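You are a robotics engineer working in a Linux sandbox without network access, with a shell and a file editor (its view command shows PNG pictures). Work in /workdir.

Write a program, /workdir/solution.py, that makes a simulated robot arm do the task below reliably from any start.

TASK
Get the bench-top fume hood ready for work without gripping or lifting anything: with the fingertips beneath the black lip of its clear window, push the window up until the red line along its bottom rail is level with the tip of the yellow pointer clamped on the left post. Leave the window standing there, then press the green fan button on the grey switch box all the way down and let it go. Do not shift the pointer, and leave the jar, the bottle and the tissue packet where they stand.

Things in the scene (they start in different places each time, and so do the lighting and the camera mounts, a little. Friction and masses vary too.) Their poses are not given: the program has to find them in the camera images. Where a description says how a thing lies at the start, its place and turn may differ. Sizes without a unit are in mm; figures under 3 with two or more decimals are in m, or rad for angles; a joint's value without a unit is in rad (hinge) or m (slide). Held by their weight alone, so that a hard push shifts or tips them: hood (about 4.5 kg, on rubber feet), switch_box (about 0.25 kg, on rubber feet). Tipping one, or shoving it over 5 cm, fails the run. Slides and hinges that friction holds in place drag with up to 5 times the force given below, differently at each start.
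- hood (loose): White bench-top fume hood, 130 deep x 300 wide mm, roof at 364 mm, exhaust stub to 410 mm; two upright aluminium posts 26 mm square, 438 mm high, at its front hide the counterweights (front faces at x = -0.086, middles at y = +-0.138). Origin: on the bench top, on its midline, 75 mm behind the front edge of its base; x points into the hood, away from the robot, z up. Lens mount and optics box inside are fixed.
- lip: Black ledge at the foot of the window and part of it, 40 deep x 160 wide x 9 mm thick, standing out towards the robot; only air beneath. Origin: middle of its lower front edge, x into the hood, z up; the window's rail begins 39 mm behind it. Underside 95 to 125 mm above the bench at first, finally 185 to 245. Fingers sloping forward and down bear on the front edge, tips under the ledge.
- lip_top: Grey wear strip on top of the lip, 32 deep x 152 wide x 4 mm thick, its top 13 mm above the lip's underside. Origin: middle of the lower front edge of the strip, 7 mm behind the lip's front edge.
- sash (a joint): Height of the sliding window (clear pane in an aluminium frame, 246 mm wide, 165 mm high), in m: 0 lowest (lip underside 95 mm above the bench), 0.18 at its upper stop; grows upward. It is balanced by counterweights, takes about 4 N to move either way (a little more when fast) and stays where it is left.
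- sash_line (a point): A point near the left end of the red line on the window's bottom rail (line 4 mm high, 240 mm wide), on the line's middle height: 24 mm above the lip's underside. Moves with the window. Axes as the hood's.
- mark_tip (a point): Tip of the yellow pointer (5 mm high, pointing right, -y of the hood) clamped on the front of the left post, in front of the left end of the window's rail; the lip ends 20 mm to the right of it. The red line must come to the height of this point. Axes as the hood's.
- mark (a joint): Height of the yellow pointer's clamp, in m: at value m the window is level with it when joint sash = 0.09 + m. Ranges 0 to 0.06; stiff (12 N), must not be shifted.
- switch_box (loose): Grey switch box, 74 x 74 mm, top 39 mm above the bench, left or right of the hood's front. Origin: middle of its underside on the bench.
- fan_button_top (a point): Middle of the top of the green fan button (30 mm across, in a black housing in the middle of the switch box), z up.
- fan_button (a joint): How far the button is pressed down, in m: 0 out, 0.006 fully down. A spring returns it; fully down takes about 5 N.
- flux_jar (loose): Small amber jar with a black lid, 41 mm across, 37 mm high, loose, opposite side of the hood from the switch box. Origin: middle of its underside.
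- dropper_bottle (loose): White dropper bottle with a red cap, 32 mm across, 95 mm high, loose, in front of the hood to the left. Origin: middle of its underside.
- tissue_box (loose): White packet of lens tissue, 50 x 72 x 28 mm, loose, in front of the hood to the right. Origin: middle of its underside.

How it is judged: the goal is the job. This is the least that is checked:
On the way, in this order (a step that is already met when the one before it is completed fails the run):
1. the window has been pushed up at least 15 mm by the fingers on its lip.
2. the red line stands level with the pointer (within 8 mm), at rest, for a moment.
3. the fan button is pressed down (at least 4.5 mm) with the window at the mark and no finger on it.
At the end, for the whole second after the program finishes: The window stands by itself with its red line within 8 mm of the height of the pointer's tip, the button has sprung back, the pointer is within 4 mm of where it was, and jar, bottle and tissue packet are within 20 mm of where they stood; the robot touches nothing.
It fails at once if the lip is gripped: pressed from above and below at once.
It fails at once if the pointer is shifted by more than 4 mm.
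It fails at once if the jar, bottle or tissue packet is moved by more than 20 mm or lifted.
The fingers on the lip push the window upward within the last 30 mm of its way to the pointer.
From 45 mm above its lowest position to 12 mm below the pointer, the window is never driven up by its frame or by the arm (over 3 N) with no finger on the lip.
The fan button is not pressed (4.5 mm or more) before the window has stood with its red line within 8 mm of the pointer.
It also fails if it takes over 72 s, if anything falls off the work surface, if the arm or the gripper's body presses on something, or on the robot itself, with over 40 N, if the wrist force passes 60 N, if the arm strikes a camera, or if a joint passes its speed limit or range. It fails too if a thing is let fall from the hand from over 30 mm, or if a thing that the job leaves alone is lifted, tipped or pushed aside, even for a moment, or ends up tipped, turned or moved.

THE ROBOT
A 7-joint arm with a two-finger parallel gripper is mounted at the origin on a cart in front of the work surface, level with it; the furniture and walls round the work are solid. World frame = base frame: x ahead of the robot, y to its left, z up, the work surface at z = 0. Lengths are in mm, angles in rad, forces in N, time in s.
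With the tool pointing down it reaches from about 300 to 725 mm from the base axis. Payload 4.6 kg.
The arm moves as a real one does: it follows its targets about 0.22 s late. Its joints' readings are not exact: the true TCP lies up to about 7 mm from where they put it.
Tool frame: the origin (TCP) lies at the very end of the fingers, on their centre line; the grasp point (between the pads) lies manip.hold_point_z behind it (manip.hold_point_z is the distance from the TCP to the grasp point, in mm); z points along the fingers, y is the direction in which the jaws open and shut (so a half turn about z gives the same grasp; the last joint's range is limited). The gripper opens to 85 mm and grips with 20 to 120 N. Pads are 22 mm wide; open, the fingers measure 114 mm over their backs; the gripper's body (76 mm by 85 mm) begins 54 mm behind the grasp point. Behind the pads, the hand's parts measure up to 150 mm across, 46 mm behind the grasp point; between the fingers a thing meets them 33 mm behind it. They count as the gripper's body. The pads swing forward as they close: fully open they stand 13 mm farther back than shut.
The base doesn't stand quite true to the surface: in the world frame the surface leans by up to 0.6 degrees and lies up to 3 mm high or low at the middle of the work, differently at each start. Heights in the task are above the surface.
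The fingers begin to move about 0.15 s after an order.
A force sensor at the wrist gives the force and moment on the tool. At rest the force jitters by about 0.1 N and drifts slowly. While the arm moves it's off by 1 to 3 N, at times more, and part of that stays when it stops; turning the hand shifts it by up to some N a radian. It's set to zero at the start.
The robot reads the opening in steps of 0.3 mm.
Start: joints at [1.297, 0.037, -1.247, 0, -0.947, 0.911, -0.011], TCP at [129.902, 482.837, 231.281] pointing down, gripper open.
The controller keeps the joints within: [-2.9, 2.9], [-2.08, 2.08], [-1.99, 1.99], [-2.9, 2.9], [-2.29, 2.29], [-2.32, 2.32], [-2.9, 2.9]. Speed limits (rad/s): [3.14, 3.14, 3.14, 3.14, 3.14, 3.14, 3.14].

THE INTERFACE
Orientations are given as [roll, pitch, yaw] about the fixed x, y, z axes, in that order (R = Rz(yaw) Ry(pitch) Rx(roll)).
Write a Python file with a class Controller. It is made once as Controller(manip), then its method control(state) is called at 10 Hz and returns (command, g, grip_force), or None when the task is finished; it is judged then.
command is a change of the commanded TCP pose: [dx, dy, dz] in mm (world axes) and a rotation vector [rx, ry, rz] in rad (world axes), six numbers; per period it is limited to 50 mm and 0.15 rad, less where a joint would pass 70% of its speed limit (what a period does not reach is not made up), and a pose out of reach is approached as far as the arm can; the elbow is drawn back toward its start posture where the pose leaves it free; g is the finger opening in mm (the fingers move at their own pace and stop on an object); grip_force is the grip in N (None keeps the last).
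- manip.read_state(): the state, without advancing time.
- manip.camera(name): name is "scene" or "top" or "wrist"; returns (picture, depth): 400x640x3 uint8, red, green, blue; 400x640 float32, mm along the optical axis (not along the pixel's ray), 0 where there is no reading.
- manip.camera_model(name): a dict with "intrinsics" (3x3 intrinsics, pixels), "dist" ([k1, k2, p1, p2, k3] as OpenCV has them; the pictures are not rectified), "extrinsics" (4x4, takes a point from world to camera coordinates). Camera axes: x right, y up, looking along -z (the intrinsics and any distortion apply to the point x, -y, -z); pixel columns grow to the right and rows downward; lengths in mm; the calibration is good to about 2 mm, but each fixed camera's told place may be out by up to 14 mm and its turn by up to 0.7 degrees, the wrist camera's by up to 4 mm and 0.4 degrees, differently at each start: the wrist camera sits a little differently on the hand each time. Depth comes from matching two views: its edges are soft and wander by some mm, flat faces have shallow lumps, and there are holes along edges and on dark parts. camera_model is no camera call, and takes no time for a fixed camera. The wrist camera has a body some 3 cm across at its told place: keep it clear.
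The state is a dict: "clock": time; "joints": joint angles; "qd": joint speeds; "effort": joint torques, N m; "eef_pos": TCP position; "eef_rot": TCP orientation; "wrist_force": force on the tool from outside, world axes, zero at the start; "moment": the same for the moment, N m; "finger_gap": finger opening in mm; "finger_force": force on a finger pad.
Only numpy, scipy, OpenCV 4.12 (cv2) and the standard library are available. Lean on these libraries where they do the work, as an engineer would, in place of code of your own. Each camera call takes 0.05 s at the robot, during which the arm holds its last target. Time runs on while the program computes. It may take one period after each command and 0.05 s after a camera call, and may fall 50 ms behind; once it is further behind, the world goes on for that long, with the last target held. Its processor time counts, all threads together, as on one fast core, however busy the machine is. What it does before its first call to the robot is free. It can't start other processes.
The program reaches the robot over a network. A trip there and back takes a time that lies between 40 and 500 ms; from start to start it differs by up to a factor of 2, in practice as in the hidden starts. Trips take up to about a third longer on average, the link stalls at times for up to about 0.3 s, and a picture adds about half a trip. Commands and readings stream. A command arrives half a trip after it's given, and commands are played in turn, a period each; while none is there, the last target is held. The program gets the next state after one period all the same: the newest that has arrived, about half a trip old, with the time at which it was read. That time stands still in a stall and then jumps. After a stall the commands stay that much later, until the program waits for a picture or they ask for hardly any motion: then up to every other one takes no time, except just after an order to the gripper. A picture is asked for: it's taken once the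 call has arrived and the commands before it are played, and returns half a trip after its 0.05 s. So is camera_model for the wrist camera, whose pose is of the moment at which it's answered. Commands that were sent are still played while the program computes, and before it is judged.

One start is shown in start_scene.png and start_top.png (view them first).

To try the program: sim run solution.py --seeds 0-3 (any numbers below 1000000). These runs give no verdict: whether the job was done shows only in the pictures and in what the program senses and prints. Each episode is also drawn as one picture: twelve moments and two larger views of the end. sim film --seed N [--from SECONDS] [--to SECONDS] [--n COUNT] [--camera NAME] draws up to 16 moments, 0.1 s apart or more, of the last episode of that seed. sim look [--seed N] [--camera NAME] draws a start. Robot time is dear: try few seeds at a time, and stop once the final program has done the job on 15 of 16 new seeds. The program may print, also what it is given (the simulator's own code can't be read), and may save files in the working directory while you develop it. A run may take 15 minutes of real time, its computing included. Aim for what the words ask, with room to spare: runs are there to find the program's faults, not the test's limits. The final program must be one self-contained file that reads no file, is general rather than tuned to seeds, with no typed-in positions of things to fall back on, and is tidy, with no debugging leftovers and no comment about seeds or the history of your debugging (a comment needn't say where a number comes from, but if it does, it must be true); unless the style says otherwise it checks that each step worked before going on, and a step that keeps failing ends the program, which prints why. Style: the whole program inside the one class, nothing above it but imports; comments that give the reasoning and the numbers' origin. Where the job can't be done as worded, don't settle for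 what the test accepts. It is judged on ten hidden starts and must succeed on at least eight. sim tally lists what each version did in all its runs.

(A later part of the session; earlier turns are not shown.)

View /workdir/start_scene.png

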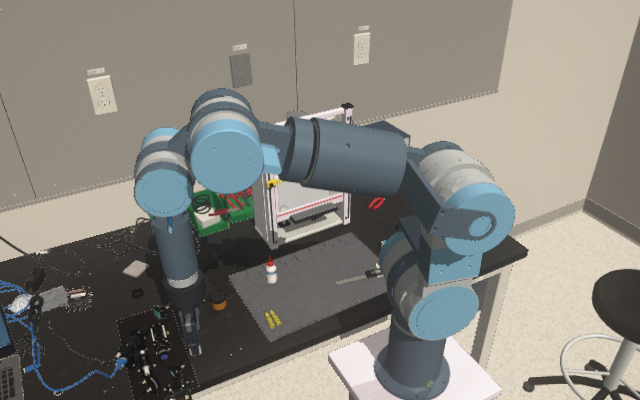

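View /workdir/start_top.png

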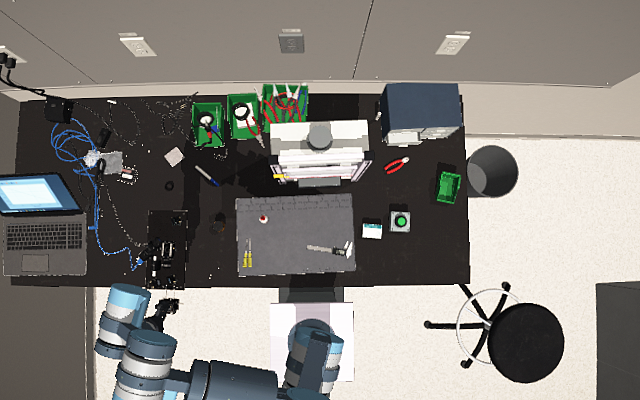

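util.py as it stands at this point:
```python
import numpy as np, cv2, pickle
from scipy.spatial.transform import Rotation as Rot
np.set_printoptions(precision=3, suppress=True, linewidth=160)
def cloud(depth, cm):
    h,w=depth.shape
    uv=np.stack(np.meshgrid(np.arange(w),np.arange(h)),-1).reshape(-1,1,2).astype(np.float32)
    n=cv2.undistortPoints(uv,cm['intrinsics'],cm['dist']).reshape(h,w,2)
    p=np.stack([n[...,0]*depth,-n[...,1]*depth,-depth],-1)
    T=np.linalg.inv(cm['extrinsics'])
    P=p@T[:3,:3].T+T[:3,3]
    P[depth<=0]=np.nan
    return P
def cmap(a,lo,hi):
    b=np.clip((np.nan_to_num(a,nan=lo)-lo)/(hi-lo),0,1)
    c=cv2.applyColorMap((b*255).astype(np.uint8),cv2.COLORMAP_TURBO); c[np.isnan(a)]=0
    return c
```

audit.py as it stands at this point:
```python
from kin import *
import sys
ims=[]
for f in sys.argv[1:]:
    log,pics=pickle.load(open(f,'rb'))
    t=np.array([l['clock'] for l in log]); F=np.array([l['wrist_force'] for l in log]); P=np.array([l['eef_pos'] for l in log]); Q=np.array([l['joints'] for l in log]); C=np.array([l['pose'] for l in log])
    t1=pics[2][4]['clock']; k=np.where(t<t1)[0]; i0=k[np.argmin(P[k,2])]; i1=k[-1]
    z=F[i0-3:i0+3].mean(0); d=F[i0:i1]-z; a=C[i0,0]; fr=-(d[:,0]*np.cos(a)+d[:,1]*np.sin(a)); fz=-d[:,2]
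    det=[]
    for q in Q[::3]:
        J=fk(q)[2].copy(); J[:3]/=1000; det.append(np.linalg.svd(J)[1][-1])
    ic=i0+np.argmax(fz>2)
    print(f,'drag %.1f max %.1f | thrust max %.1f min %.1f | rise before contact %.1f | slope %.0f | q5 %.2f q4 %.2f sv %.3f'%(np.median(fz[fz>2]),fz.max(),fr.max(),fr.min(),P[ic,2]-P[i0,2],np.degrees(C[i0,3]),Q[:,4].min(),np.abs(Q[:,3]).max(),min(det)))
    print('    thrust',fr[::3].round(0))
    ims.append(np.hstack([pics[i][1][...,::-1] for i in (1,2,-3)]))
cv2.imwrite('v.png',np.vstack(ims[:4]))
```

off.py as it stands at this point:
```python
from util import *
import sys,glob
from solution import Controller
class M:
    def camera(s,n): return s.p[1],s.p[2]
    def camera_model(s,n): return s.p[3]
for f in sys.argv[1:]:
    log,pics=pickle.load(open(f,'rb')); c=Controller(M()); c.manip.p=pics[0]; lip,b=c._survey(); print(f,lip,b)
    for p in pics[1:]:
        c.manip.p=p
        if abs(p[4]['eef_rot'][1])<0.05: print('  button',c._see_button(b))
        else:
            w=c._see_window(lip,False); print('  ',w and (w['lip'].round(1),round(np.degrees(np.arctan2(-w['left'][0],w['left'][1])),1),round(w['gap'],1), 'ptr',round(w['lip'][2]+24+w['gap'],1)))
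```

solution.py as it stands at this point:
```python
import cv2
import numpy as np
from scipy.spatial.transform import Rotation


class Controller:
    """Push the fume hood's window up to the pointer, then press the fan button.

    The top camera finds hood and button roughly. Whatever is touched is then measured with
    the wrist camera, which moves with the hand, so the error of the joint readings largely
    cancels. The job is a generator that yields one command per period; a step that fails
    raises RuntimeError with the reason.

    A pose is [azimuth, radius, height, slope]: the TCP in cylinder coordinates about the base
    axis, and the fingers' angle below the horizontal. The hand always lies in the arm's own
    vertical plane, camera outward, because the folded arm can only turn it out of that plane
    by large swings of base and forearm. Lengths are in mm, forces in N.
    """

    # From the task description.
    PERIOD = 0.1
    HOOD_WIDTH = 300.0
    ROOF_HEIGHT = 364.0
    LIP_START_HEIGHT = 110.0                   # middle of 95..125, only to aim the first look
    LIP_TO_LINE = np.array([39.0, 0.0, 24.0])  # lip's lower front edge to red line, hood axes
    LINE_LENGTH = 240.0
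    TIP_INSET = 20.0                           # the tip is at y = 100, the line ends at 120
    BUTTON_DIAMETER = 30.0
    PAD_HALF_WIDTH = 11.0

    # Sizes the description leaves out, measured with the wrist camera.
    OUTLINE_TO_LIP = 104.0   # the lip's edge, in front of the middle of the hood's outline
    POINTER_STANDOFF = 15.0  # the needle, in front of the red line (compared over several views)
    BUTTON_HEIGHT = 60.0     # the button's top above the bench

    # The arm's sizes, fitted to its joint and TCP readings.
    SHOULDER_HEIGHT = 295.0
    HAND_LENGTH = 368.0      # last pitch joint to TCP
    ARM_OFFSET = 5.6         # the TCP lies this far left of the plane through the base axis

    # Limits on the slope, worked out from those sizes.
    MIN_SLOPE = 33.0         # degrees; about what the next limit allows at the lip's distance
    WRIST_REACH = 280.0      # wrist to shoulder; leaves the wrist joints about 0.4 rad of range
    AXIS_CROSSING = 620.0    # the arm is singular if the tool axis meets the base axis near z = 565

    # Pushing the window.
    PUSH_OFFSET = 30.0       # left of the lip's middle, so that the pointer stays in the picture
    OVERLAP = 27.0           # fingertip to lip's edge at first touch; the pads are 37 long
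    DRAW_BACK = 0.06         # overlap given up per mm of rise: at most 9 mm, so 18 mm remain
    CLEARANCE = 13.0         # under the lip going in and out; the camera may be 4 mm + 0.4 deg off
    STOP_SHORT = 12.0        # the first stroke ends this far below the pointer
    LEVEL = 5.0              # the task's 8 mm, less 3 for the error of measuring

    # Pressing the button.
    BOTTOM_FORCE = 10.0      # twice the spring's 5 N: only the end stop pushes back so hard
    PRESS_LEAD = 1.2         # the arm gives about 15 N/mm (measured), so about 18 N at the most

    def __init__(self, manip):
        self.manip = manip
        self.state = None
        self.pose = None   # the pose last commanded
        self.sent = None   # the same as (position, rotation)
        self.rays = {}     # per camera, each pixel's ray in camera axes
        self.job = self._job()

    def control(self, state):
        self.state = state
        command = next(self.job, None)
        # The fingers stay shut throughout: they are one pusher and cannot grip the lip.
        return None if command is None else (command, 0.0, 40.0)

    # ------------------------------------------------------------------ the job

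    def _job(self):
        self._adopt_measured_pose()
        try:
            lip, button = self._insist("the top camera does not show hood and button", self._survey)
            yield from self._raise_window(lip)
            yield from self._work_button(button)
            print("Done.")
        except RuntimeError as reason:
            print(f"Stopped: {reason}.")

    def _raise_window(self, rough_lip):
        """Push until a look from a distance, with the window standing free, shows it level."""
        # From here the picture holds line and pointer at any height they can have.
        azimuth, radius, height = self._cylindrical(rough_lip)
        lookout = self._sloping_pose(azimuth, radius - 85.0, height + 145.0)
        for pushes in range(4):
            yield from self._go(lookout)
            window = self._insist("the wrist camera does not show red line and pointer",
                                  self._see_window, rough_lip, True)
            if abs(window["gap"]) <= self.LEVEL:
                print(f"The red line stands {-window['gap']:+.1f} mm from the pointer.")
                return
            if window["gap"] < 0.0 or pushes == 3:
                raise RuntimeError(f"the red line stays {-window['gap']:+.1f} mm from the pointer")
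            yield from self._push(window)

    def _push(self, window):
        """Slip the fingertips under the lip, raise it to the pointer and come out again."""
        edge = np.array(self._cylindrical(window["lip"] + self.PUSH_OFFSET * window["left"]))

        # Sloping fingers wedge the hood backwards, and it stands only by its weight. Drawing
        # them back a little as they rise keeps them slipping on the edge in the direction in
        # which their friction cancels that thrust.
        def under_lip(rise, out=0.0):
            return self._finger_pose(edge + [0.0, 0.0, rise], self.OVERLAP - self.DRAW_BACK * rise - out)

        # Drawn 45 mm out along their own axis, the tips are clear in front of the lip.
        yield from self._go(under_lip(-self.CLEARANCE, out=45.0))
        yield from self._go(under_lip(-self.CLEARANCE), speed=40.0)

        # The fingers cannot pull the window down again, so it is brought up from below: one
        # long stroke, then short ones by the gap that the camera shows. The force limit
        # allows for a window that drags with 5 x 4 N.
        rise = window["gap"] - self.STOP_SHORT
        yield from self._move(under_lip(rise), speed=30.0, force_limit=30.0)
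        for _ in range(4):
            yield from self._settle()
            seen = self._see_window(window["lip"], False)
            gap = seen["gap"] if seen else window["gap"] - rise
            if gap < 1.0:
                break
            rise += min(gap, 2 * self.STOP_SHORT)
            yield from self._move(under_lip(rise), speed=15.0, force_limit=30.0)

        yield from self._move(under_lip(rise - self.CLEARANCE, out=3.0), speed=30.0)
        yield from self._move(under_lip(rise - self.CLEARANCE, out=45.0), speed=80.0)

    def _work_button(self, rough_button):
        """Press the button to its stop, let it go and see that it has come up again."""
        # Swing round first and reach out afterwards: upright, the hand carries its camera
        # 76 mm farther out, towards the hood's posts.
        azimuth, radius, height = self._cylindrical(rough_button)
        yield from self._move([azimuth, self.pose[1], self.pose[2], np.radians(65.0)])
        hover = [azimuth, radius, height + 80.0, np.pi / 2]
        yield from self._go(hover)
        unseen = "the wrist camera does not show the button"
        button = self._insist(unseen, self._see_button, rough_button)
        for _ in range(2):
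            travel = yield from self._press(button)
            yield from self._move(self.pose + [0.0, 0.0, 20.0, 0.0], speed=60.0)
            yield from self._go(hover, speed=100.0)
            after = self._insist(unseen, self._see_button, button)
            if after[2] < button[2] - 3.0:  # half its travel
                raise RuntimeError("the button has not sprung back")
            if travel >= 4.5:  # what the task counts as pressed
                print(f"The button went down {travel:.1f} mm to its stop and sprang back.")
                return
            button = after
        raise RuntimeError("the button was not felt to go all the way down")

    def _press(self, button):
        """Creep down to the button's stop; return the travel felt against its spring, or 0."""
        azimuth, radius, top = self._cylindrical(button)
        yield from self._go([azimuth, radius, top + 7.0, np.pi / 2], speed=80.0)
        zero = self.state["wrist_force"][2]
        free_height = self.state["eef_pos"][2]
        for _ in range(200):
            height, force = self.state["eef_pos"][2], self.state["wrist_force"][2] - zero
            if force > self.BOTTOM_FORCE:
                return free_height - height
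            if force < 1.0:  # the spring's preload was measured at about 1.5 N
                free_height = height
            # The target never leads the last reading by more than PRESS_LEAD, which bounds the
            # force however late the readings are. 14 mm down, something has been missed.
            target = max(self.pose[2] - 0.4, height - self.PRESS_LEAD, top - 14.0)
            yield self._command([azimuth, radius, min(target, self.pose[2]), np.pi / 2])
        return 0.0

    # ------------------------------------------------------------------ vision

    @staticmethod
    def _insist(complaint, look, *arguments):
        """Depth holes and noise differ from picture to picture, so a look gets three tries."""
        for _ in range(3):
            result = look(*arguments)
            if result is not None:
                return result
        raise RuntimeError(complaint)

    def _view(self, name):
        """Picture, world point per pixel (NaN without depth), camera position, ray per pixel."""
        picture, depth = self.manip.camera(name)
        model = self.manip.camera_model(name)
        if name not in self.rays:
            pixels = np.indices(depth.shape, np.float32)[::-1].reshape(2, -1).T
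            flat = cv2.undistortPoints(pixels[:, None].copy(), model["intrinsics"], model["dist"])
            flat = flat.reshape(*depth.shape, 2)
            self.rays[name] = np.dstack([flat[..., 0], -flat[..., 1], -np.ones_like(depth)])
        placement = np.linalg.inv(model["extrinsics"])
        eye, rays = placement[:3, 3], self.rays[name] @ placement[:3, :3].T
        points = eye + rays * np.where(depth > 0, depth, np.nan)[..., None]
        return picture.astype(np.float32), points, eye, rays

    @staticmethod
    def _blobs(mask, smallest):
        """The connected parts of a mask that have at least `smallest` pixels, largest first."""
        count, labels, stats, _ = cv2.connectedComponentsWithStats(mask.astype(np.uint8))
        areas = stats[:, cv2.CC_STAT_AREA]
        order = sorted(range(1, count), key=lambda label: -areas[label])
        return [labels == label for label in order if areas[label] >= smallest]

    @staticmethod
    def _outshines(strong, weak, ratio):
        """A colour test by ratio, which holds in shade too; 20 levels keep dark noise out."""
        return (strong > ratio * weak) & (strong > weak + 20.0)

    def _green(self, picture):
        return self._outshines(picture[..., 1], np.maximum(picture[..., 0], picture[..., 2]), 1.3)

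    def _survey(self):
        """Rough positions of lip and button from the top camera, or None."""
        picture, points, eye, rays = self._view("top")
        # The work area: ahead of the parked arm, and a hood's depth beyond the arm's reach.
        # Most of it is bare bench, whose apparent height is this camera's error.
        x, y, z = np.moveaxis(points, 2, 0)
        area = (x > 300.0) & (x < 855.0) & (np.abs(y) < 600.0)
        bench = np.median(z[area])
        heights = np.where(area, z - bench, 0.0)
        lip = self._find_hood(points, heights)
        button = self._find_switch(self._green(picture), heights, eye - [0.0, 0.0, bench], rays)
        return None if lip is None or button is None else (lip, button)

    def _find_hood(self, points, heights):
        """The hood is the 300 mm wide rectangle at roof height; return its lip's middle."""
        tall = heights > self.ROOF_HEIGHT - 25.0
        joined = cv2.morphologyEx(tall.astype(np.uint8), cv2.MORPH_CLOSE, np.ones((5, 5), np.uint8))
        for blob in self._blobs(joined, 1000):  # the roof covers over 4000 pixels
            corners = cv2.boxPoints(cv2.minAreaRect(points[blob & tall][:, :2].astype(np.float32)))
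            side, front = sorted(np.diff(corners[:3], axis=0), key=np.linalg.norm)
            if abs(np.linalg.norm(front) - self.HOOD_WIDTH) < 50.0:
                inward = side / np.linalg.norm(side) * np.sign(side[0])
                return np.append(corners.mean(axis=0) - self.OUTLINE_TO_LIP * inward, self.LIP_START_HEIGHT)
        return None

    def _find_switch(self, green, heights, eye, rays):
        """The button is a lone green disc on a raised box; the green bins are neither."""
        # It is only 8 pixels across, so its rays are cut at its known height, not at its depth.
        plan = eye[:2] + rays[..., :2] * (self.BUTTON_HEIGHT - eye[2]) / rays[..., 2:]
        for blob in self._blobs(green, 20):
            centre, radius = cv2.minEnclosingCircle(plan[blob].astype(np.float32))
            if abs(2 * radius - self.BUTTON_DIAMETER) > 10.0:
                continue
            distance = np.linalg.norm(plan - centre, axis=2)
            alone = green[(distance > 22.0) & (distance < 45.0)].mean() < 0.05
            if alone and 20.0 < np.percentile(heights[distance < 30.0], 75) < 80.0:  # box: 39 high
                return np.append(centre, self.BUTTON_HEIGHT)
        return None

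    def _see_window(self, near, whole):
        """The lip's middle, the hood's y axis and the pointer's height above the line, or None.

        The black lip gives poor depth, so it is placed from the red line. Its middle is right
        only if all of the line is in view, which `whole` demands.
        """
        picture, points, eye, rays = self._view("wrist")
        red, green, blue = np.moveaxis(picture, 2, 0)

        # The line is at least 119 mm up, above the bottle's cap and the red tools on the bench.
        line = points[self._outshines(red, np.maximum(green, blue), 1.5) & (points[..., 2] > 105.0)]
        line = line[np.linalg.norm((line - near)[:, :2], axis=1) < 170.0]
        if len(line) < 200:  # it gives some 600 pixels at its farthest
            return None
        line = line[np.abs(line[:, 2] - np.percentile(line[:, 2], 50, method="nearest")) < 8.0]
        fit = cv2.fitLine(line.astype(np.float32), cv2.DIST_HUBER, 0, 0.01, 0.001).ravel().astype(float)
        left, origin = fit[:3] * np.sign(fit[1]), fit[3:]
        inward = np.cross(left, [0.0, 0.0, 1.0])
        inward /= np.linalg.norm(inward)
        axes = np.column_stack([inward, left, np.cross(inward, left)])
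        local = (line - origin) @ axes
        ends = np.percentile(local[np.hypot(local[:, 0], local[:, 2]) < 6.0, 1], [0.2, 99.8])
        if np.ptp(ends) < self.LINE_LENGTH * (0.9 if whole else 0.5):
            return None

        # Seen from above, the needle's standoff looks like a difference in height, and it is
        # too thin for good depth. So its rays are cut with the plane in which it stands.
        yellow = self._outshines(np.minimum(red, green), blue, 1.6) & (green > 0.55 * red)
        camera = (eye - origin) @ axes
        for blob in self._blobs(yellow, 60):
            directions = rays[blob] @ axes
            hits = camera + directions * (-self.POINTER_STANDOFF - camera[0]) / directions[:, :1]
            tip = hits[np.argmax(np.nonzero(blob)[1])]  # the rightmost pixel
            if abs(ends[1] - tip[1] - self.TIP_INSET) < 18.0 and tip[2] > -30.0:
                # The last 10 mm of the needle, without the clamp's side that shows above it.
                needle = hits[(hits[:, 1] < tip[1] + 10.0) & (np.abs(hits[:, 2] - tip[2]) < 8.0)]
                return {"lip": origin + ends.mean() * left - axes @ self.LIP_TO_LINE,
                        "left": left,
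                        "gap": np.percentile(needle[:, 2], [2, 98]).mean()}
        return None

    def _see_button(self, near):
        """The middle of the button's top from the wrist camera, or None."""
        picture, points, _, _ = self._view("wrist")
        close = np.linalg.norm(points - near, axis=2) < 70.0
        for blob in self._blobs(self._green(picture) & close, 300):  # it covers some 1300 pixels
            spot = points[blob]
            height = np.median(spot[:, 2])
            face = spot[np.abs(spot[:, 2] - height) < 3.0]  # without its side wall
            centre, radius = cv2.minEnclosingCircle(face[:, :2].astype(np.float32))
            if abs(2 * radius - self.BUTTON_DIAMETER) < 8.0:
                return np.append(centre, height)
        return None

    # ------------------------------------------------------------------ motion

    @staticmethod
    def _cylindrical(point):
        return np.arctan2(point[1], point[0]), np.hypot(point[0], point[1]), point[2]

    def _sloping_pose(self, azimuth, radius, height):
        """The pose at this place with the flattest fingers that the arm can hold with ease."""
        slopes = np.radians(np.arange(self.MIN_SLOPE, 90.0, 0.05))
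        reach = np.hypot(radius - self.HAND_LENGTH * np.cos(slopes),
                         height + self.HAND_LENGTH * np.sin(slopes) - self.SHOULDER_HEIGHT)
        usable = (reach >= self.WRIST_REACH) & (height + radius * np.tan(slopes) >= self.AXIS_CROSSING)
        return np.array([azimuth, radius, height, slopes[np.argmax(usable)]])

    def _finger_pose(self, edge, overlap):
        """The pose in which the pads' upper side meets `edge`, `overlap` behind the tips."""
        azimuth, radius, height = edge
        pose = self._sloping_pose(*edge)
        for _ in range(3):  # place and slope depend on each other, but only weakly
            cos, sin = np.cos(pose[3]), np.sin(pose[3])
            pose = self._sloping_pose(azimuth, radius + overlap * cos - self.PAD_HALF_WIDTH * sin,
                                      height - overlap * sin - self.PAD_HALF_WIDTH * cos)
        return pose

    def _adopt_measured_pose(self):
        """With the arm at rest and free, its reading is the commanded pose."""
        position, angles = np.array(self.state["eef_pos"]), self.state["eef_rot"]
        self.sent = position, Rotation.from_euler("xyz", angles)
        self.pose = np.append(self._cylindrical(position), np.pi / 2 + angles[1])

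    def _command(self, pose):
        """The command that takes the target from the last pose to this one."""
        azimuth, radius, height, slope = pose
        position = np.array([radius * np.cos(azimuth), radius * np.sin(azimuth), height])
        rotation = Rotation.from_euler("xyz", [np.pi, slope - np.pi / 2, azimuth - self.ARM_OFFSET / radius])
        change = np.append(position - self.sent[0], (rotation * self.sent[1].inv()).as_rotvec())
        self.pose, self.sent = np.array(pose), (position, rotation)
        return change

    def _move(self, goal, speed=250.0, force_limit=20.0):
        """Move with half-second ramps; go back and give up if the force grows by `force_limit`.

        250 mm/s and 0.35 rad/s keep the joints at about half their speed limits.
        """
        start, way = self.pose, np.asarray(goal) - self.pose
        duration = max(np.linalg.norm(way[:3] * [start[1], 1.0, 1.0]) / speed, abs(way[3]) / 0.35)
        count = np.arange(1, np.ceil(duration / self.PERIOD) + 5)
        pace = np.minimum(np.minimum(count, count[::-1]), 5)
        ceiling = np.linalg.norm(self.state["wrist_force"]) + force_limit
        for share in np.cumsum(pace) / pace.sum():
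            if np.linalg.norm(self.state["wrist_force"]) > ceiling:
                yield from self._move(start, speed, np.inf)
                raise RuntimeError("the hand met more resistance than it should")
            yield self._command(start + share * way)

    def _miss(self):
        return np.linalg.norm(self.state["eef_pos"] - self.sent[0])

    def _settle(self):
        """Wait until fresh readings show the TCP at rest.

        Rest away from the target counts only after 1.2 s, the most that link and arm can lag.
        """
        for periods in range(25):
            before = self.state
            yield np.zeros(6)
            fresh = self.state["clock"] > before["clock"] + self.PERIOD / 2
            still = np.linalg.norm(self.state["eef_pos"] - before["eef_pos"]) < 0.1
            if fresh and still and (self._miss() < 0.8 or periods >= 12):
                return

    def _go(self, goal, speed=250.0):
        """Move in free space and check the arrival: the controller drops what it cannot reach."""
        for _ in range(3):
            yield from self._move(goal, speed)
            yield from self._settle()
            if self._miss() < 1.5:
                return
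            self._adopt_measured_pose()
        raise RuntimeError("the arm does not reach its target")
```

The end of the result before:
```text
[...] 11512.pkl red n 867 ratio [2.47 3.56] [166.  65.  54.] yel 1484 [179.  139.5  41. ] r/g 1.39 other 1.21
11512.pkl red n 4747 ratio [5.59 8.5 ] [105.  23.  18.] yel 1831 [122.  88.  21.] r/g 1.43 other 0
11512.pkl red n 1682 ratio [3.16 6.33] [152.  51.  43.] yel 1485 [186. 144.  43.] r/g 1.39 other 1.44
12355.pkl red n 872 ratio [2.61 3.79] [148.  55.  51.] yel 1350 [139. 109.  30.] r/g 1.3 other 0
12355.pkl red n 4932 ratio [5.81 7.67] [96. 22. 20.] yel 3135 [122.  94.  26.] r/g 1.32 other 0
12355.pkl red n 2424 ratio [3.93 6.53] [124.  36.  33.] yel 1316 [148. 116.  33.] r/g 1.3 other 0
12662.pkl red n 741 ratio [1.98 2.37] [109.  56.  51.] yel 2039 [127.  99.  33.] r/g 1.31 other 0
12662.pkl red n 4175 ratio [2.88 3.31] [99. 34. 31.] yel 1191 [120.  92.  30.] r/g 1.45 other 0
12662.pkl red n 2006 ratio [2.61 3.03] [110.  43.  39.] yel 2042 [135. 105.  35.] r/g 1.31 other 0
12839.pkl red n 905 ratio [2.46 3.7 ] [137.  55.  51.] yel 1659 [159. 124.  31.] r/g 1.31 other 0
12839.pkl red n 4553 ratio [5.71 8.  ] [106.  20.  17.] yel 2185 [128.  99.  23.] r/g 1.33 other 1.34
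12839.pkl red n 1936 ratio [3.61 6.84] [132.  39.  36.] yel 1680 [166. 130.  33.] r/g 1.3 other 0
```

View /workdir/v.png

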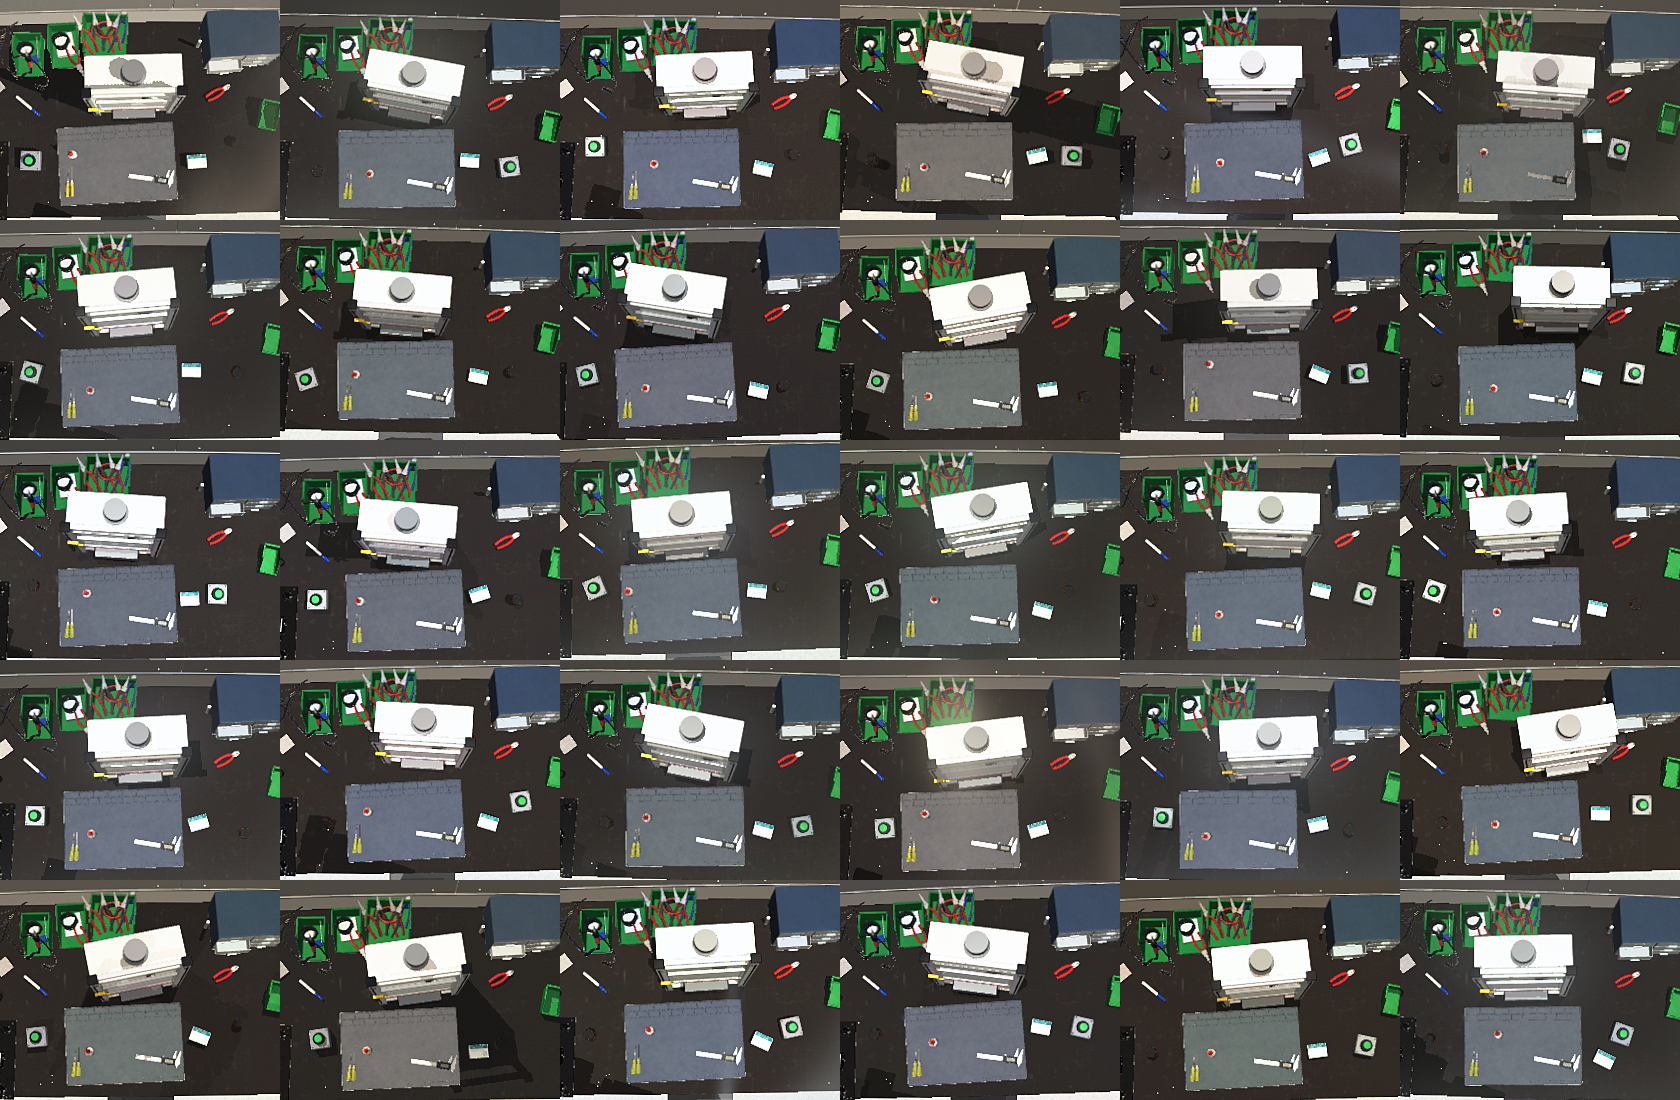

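```bash
cd /workdir; cat > a10.py <<'E'
from util import *
log,pics=pickle.load(open('data/r_223612839.pkl','rb'))
c,im,d,cm,st=pics[-1]; P=cloud(d,cm)
g=cv2.morphologyEx(d,cv2.MORPH_GRADIENT,np.ones((3,3)))
R=Rot.from_euler('xyz',st['eef_rot']).as_matrix(); L=(P-st['eef_pos'])@R
m=np.isfinite(L[...,0])&(L[...,2]<8)&(np.abs(L[...,1])<80)&(L[...,0]>-12)&(g<4)
Q=L[m]; tip=Q[(Q[:,2]>-25)&(Q[:,2]<-8)]; off=np.array([np.percentile(tip[:,0],80)-11,np.percentile(tip[:,1],[2,98]).mean(),0]); print(off); Q=Q-off
img=np.zeros((700,900,3),np.uint8); img[(50-6*Q[:,2]).astype(int).clip(0,699),(450+6*Q[:,1]).astype(int).clip(0,899)]=cmap(Q[:,0:1],-5,16)[:,0]
for s in range(0,100,10): cv2.putText(img,str(s),(0,55+6*s),0,.5,(255,255,255))
cv2.imwrite('v.png',img)
th=np.radians(42)
for ov in (27,23):
 for deg in (0,10,19,22,26):
    a=np.radians(deg); u=Q[:,2]*np.cos(th)+Q[:,0]*np.sin(th); w=-Q[:,2]*np.sin(th)+Q[:,0]*np.cos(th); y=-Q[:,1]
    u=u+ov*np.cos(th)-11*np.sin(th); w=w-ov*np.sin(th)-11*np.cos(th)
    x=u*np.cos(a)-y*np.sin(a); w0=w-w[(x>0)&(Q[:,2]>-38)].max()
    k=Q[:,2]<-42; dist=np.hypot(np.maximum(-x[k],0),np.maximum(np.maximum(-w0[k],w0[k]-9),0))
    print(ov,deg,'early',w[x>0].max().round(1),'knuckle clearance',dist.min().round(1),Q[k][dist.argmin()].round())
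E
python3 a10.py
```

View /workdir/v.png

```text
[ 0.303 -0.28   0.   ]
27 0 early 0.9 knuckle clearance 11.0 [ 11.  -6. -42.]
27 10 early 1.5 knuckle clearance 9.9 [ 11.  11. -43.]
27 19 early 1.5 knuckle clearance 7.7 [ 11.  11. -43.]
27 22 early 1.5 knuckle clearance 7.0 [ 11.  11. -43.]
27 26 early 1.6 knuckle clearance 5.9 [ 11.  12. -44.]
23 0 early 0.6 knuckle clearance 14.4 [ 11.  -6. -42.]
23 10 early 1.2 knuckle clearance 13.3 [ 11.  11. -43.]
23 19 early 1.9 knuckle clearance 10.8 [ 11.  11. -43.]
23 22 early 1.9 knuckle clearance 10.0 [ 11.  11. -43.]
23 26 early 2.6 knuckle clearance 8.7 [ 11.  11. -43.]
```

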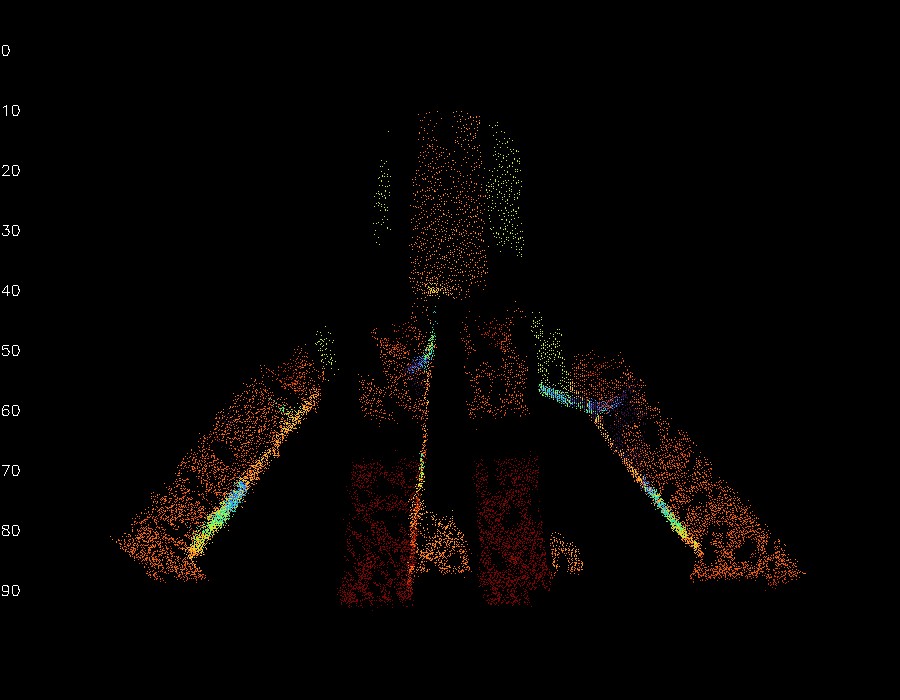

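```bash
cd /workdir; python3 - <<'E'
s=open('solution.py').read()
def rep(a,b):
    global s
    assert s.count(a)==1,a
    s=s.replace(a,b)
rep("""        edge = np.array(self._cylindrical(window["lip"] + self.PUSH_OFFSET * window["left"]))
""","""        # Where the hood's left side is turned away from the hand, the pointer moves into the
        # picture by itself (it is some 120 mm ahead of the camera). Pushing that much farther
        # right meets the lip more squarely and keeps the hand away from the bottle.
        lip, left = window["lip"], window["left"]
        skew = max(lip[:2] @ left[:2] / np.linalg.norm(lip[:2]), 0.0)
        edge = np.array(self._cylindrical(lip + (self.PUSH_OFFSET - 120.0 * skew) * left))
""")
rep("""self._see_window(window["lip"], False)""","""self._see_window(lip, False)""")
rep("OVERLAP = 27.0 ","OVERLAP = 26.0 ")
rep("so 18 mm remain","so 17 mm remain")
rep("leaves the wrist joints about 0.4 rad of range","leaves the wrist joints 0.2 rad or more of range")
rep("at about half their speed limits","under half their speed limits")
rep("it gives some 600 pixels at its farthest","it gives about 800 pixels from the lookout")
rep("""        # The fingers cannot pull the window down again, so it is brought up from below: one
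        # long stroke, then short ones by the gap that the camera shows. The force limit
        # allows for a window that drags with 5 x 4 N.""","""        # From beneath, an overshoot cannot be taken back: so one long stroke that stops short,
        # then small ones by the gap that the camera shows. The force limit allows for a
        # window that drags with 5 x 4 N.""")
rep("""        yellow = self._outshines(np.minimum(red, green), blue, 1.6) & (green > 0.55 * red)
        camera""","""        camera""")
rep("""        red, green, blue = np.moveaxis(picture, 2, 0)

""","""        red, green, blue = np.moveaxis(picture, 2, 0)
        yellow = self._outshines(np.minimum(red, green), blue, 1.6) & (green > 0.55 * red)
        scarlet = self._outshines(red, np.maximum(green, blue), 1.5) & ~yellow

""")
rep("points[self._outshines(red, np.maximum(green, blue), 1.5) & (points[..., 2] > 105.0)]","points[scarlet & (points[..., 2] > 105.0)]")
open('solution.py','w').write(s)
E
python3 - <<'E'
from util import *
import glob
from solution import Controller
c=Controller(None)
for f in glob.glob('data/r_2236*'):
    log,pics=pickle.load(open(f,'rb')); P=cloud(pics[0][2],pics[0][3]); print('roof px',((P[...,2]>335)&(P[...,0]>300)&(P[...,0]<855)&(abs(P[...,1])<600)).sum(),'button px',[b.sum() for b in c._blobs(c._green(pics[-1][1].astype(float)),100)])
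for f in open('looks.txt'):
    im=cv2.imread(f.strip())[...,::-1].astype(float); im[:195]=0; im[260:]=0; im[:,:185]=0; im[:,435:]=0
    print([(int(b.sum()),float(np.median(im[b][:,1]/np.maximum(im[b][:,0],im[b][:,2])).round(2))) for b in c._blobs(c._green(im),20)],end=' ')
E
cat solution.py wrap.txt > dev.py; for s in 23 32 41 43; do sim run dev.py --seeds $s; done | tee stress.txt; python3 audit.py $(grep -o 'data/r_.*pkl' stress.txt);  python3 off.py $(grep -o 'data/r_.*pkl' stress.txt)
```

View /workdir/v.png

```text
roof px 3886 button px [np.int64(1331)]
roof px 3585 button px [np.int64(1463)]
roof px 3479 button px [np.int64(1414), np.int64(517)]
roof px 3526 button px [np.int64(1411)]
[(61, 1.94)] [(56, 1.85)] [(60, 1.73)] [(60, 2.12)] [(63, 1.62)] [(59, 2.06)] [(54, 1.96)] [(57, 2.12)] [(59, 1.86)] [(56, 2.12)] [(58, 1.85)] [(58, 1.83)] [(59, 1.65)] [(60, 1.76)] [(56, 1.9)] [(56, 1.79)] [(62, 1.98)] [(56, 1.88)] [(55, 1.81)] [(58, 2.03)] [(62, 1.92)] [(59, 1.87)] [(61, 1.8)] [(62, 1.94)] [(55, 2.17)] [(59, 2.11)] [(61, 1.82)] [(60, 1.91)] [(59, 2.12)] [(58, 1.84)] seed 23: ran (40.13 s, 0.11 s of it while the program computed)
  peaks (forces smoothed over 0.04 s; joint_speed as a share of its limit): {'wrist_N': 15.96, 'joint_speed': 0.42}
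  printed:
    The red line stands +1.7 mm from the pointer.
    The button went down 6.5 mm to its stop and sprang back.
    Done.
    data/r_223830012.pkl
seed 23 drawn, picture: /workdir/pics/film_11_23.png
1 run
seed 32: ran (40.11 s, 0.05 s of it while the program computed)
  peaks (forces smoothed over 0.04 s; joint_speed as a share of its limit): {'wrist_N': 14.61, 'joint_speed': 0.41}
  printed:
    The red line stands +1.3 mm from the pointer.
    The button went down 6.2 mm to its stop and sprang back.
    Done.
    data/r_223865904.pkl
seed 32 drawn, picture: /workdir/pics/film_12_32.png
1 run
seed 41: ran (36.1 s, 0.06 s of it while the program computed)
  peaks (forces smoothed over 0.04 s; joint_speed as a share of its limit): {'wrist_N': 14.53, 'joint_speed': 0.37}
  printed:
    The red line stands +0.1 mm from the pointer.
    The button went down 6.3 mm to its stop and sprang back.
    Done.
    data/r_223897346.pkl
seed 41 drawn, picture: /workdir/pics/film_13_41.png
1 run
seed 43: ran (35.94 s, 0.05 s of it while the program computed)
  peaks (forces smoothed over 0.04 s; joint_speed as a share of its limit): {'wrist_N': 15.0, 'joint_speed': 0.37}
  printed:
    The red line stands -0.4 mm from the pointer.
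    The button went down 6.3 mm to its stop and sprang back.
    Done.
    data/r_223928811.pkl
seed 43 drawn, picture: /workdir/pics/film_14_43.png
1 run
data/r_223830012.pkl drag 4.5 max 5.2 | thrust max 0.3 min -1.2 | rise before contact 15.2 | slope 42 | q5 -1.99 q4 0.00 sv 0.024
    thrust [-0.  0. -0. -0. -0. -0. -0. -1. -1. -1. -1. -1. -1. -1. -1. -1. -1.]
data/r_223865904.pkl drag 4.7 max 5.3 | thrust max 0.3 min -1.1 | rise before contact 11.6 | slope 42 | q5 -2.01 q4 0.00 sv 0.024
    thrust [ 0. -0. -0. -0. -0. -0. -0. -1. -1. -1. -1. -0. -1. -0. -1. -1. -1. -1.]
data/r_223897346.pkl drag 4.5 max 5.1 | thrust max 0.6 min -0.6 | rise before contact 11.1 | slope 43 | q5 -2.14 q4 0.00 sv 0.025
    thrust [-0.  0.  0.  0.  0.  0. -0.  0. -0. -0. -0.  0. -0.]
data/r_223928811.pkl drag 4.4 max 4.9 | thrust max 0.0 min -1.3 | rise before contact 7.8 | slope 42 | q5 -2.00 q4 0.00 sv 0.024
    thrust [-0. -0. -1. -0. -1. -0. -1. -1. -1. -0. -1. -1. -1.]
data/r_223830012.pkl [581.64   10.427 110.   ] [ 438.983 -396.84    60.   ]
   (array([581.2,  16.8, 124.8]), np.float64(-9.0), np.float64(120.6), 'ptr', np.float64(269.5))
   (array([578.6,  17.2, 234.6]), np.float64(-8.7), np.float64(13.6), 'ptr', np.float64(272.2))
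   (array([578.4,  17.4, 248.2]), np.float64(-8.8), np.float64(0.1), 'ptr', np.float64(272.4))
   (array([578.8,  17.2, 248.6]), np.float64(-8.9), np.float64(-1.7), 'ptr', np.float64(270.8))
  button [ 445.293 -393.094   71.856]
  button [ 445.76  -392.372   71.919]
data/r_223865904.pkl [571.931  85.078 110.   ] [ 451.102 -289.493   60.   ]
   (array([574.9,  62.8, 126.2]), np.float64(-3.9), np.float64(125.9), 'ptr', np.float64(276.2))
   (array([572.1,  62.3, 243.1]), np.float64(-3.9), np.float64(11.6), 'ptr', np.float64(278.7))
   (array([571.9,  62.6, 254.8]), np.float64(-3.8), np.float64(-0.1), 'ptr', np.float64(278.7))
   (array([572.2,  62.7, 255.3]), np.float64(-3.9), np.float64(-1.3), 'ptr', np.float64(278.0))
  button [ 458.397 -321.727   67.555]
  button [ 458.06  -321.109   67.599]
data/r_223897346.pkl [546.266  -1.603 110.   ] [401.574 346.255  60.   ]
   (array([561.7, -16.8, 131.8]), np.float64(7.7), np.float64(85.3), 'ptr', np.float64(241.1))
   (array([560. , -15.9, 209.6]), np.float64(7.7), np.float64(8.4), 'ptr', np.float64(242.0))
   (array([559.8, -14.9, 218.1]), np.float64(7.6), np.float64(-0.5), 'ptr', np.float64(241.6))
   (array([560.5, -15.4, 217.9]), np.float64(7.6), np.float64(-0.1), 'ptr', np.float64(241.7))
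  button [419.54  346.074  65.105]
  button [419.497 346.535  65.198]
data/r_223928811.pkl [ 574.274 -119.534  110.   ] [ 463.576 -393.935   60.   ]
   (array([ 579.8, -116.6,  124.7]), np.float64(7.9), np.float64(84.6), 'ptr', np.float64(233.3))
   (array([ 577.3, -117. ,  204.7]), np.float64(7.8), np.float64(5.4), 'ptr', np.float64(234.1))
   (array([ 577.2, -116.7,  210.1]), np.float64(7.8), np.float64(0.3), 'ptr', np.float64(234.3))
   (array([ 578. , -114.2,  210.2]), np.float64(7.9), np.float64(0.4), 'ptr', np.float64(234.6))
  button [ 471.23  -404.275   68.04 ]
  button [ 471.026 -404.881   68.457]
```

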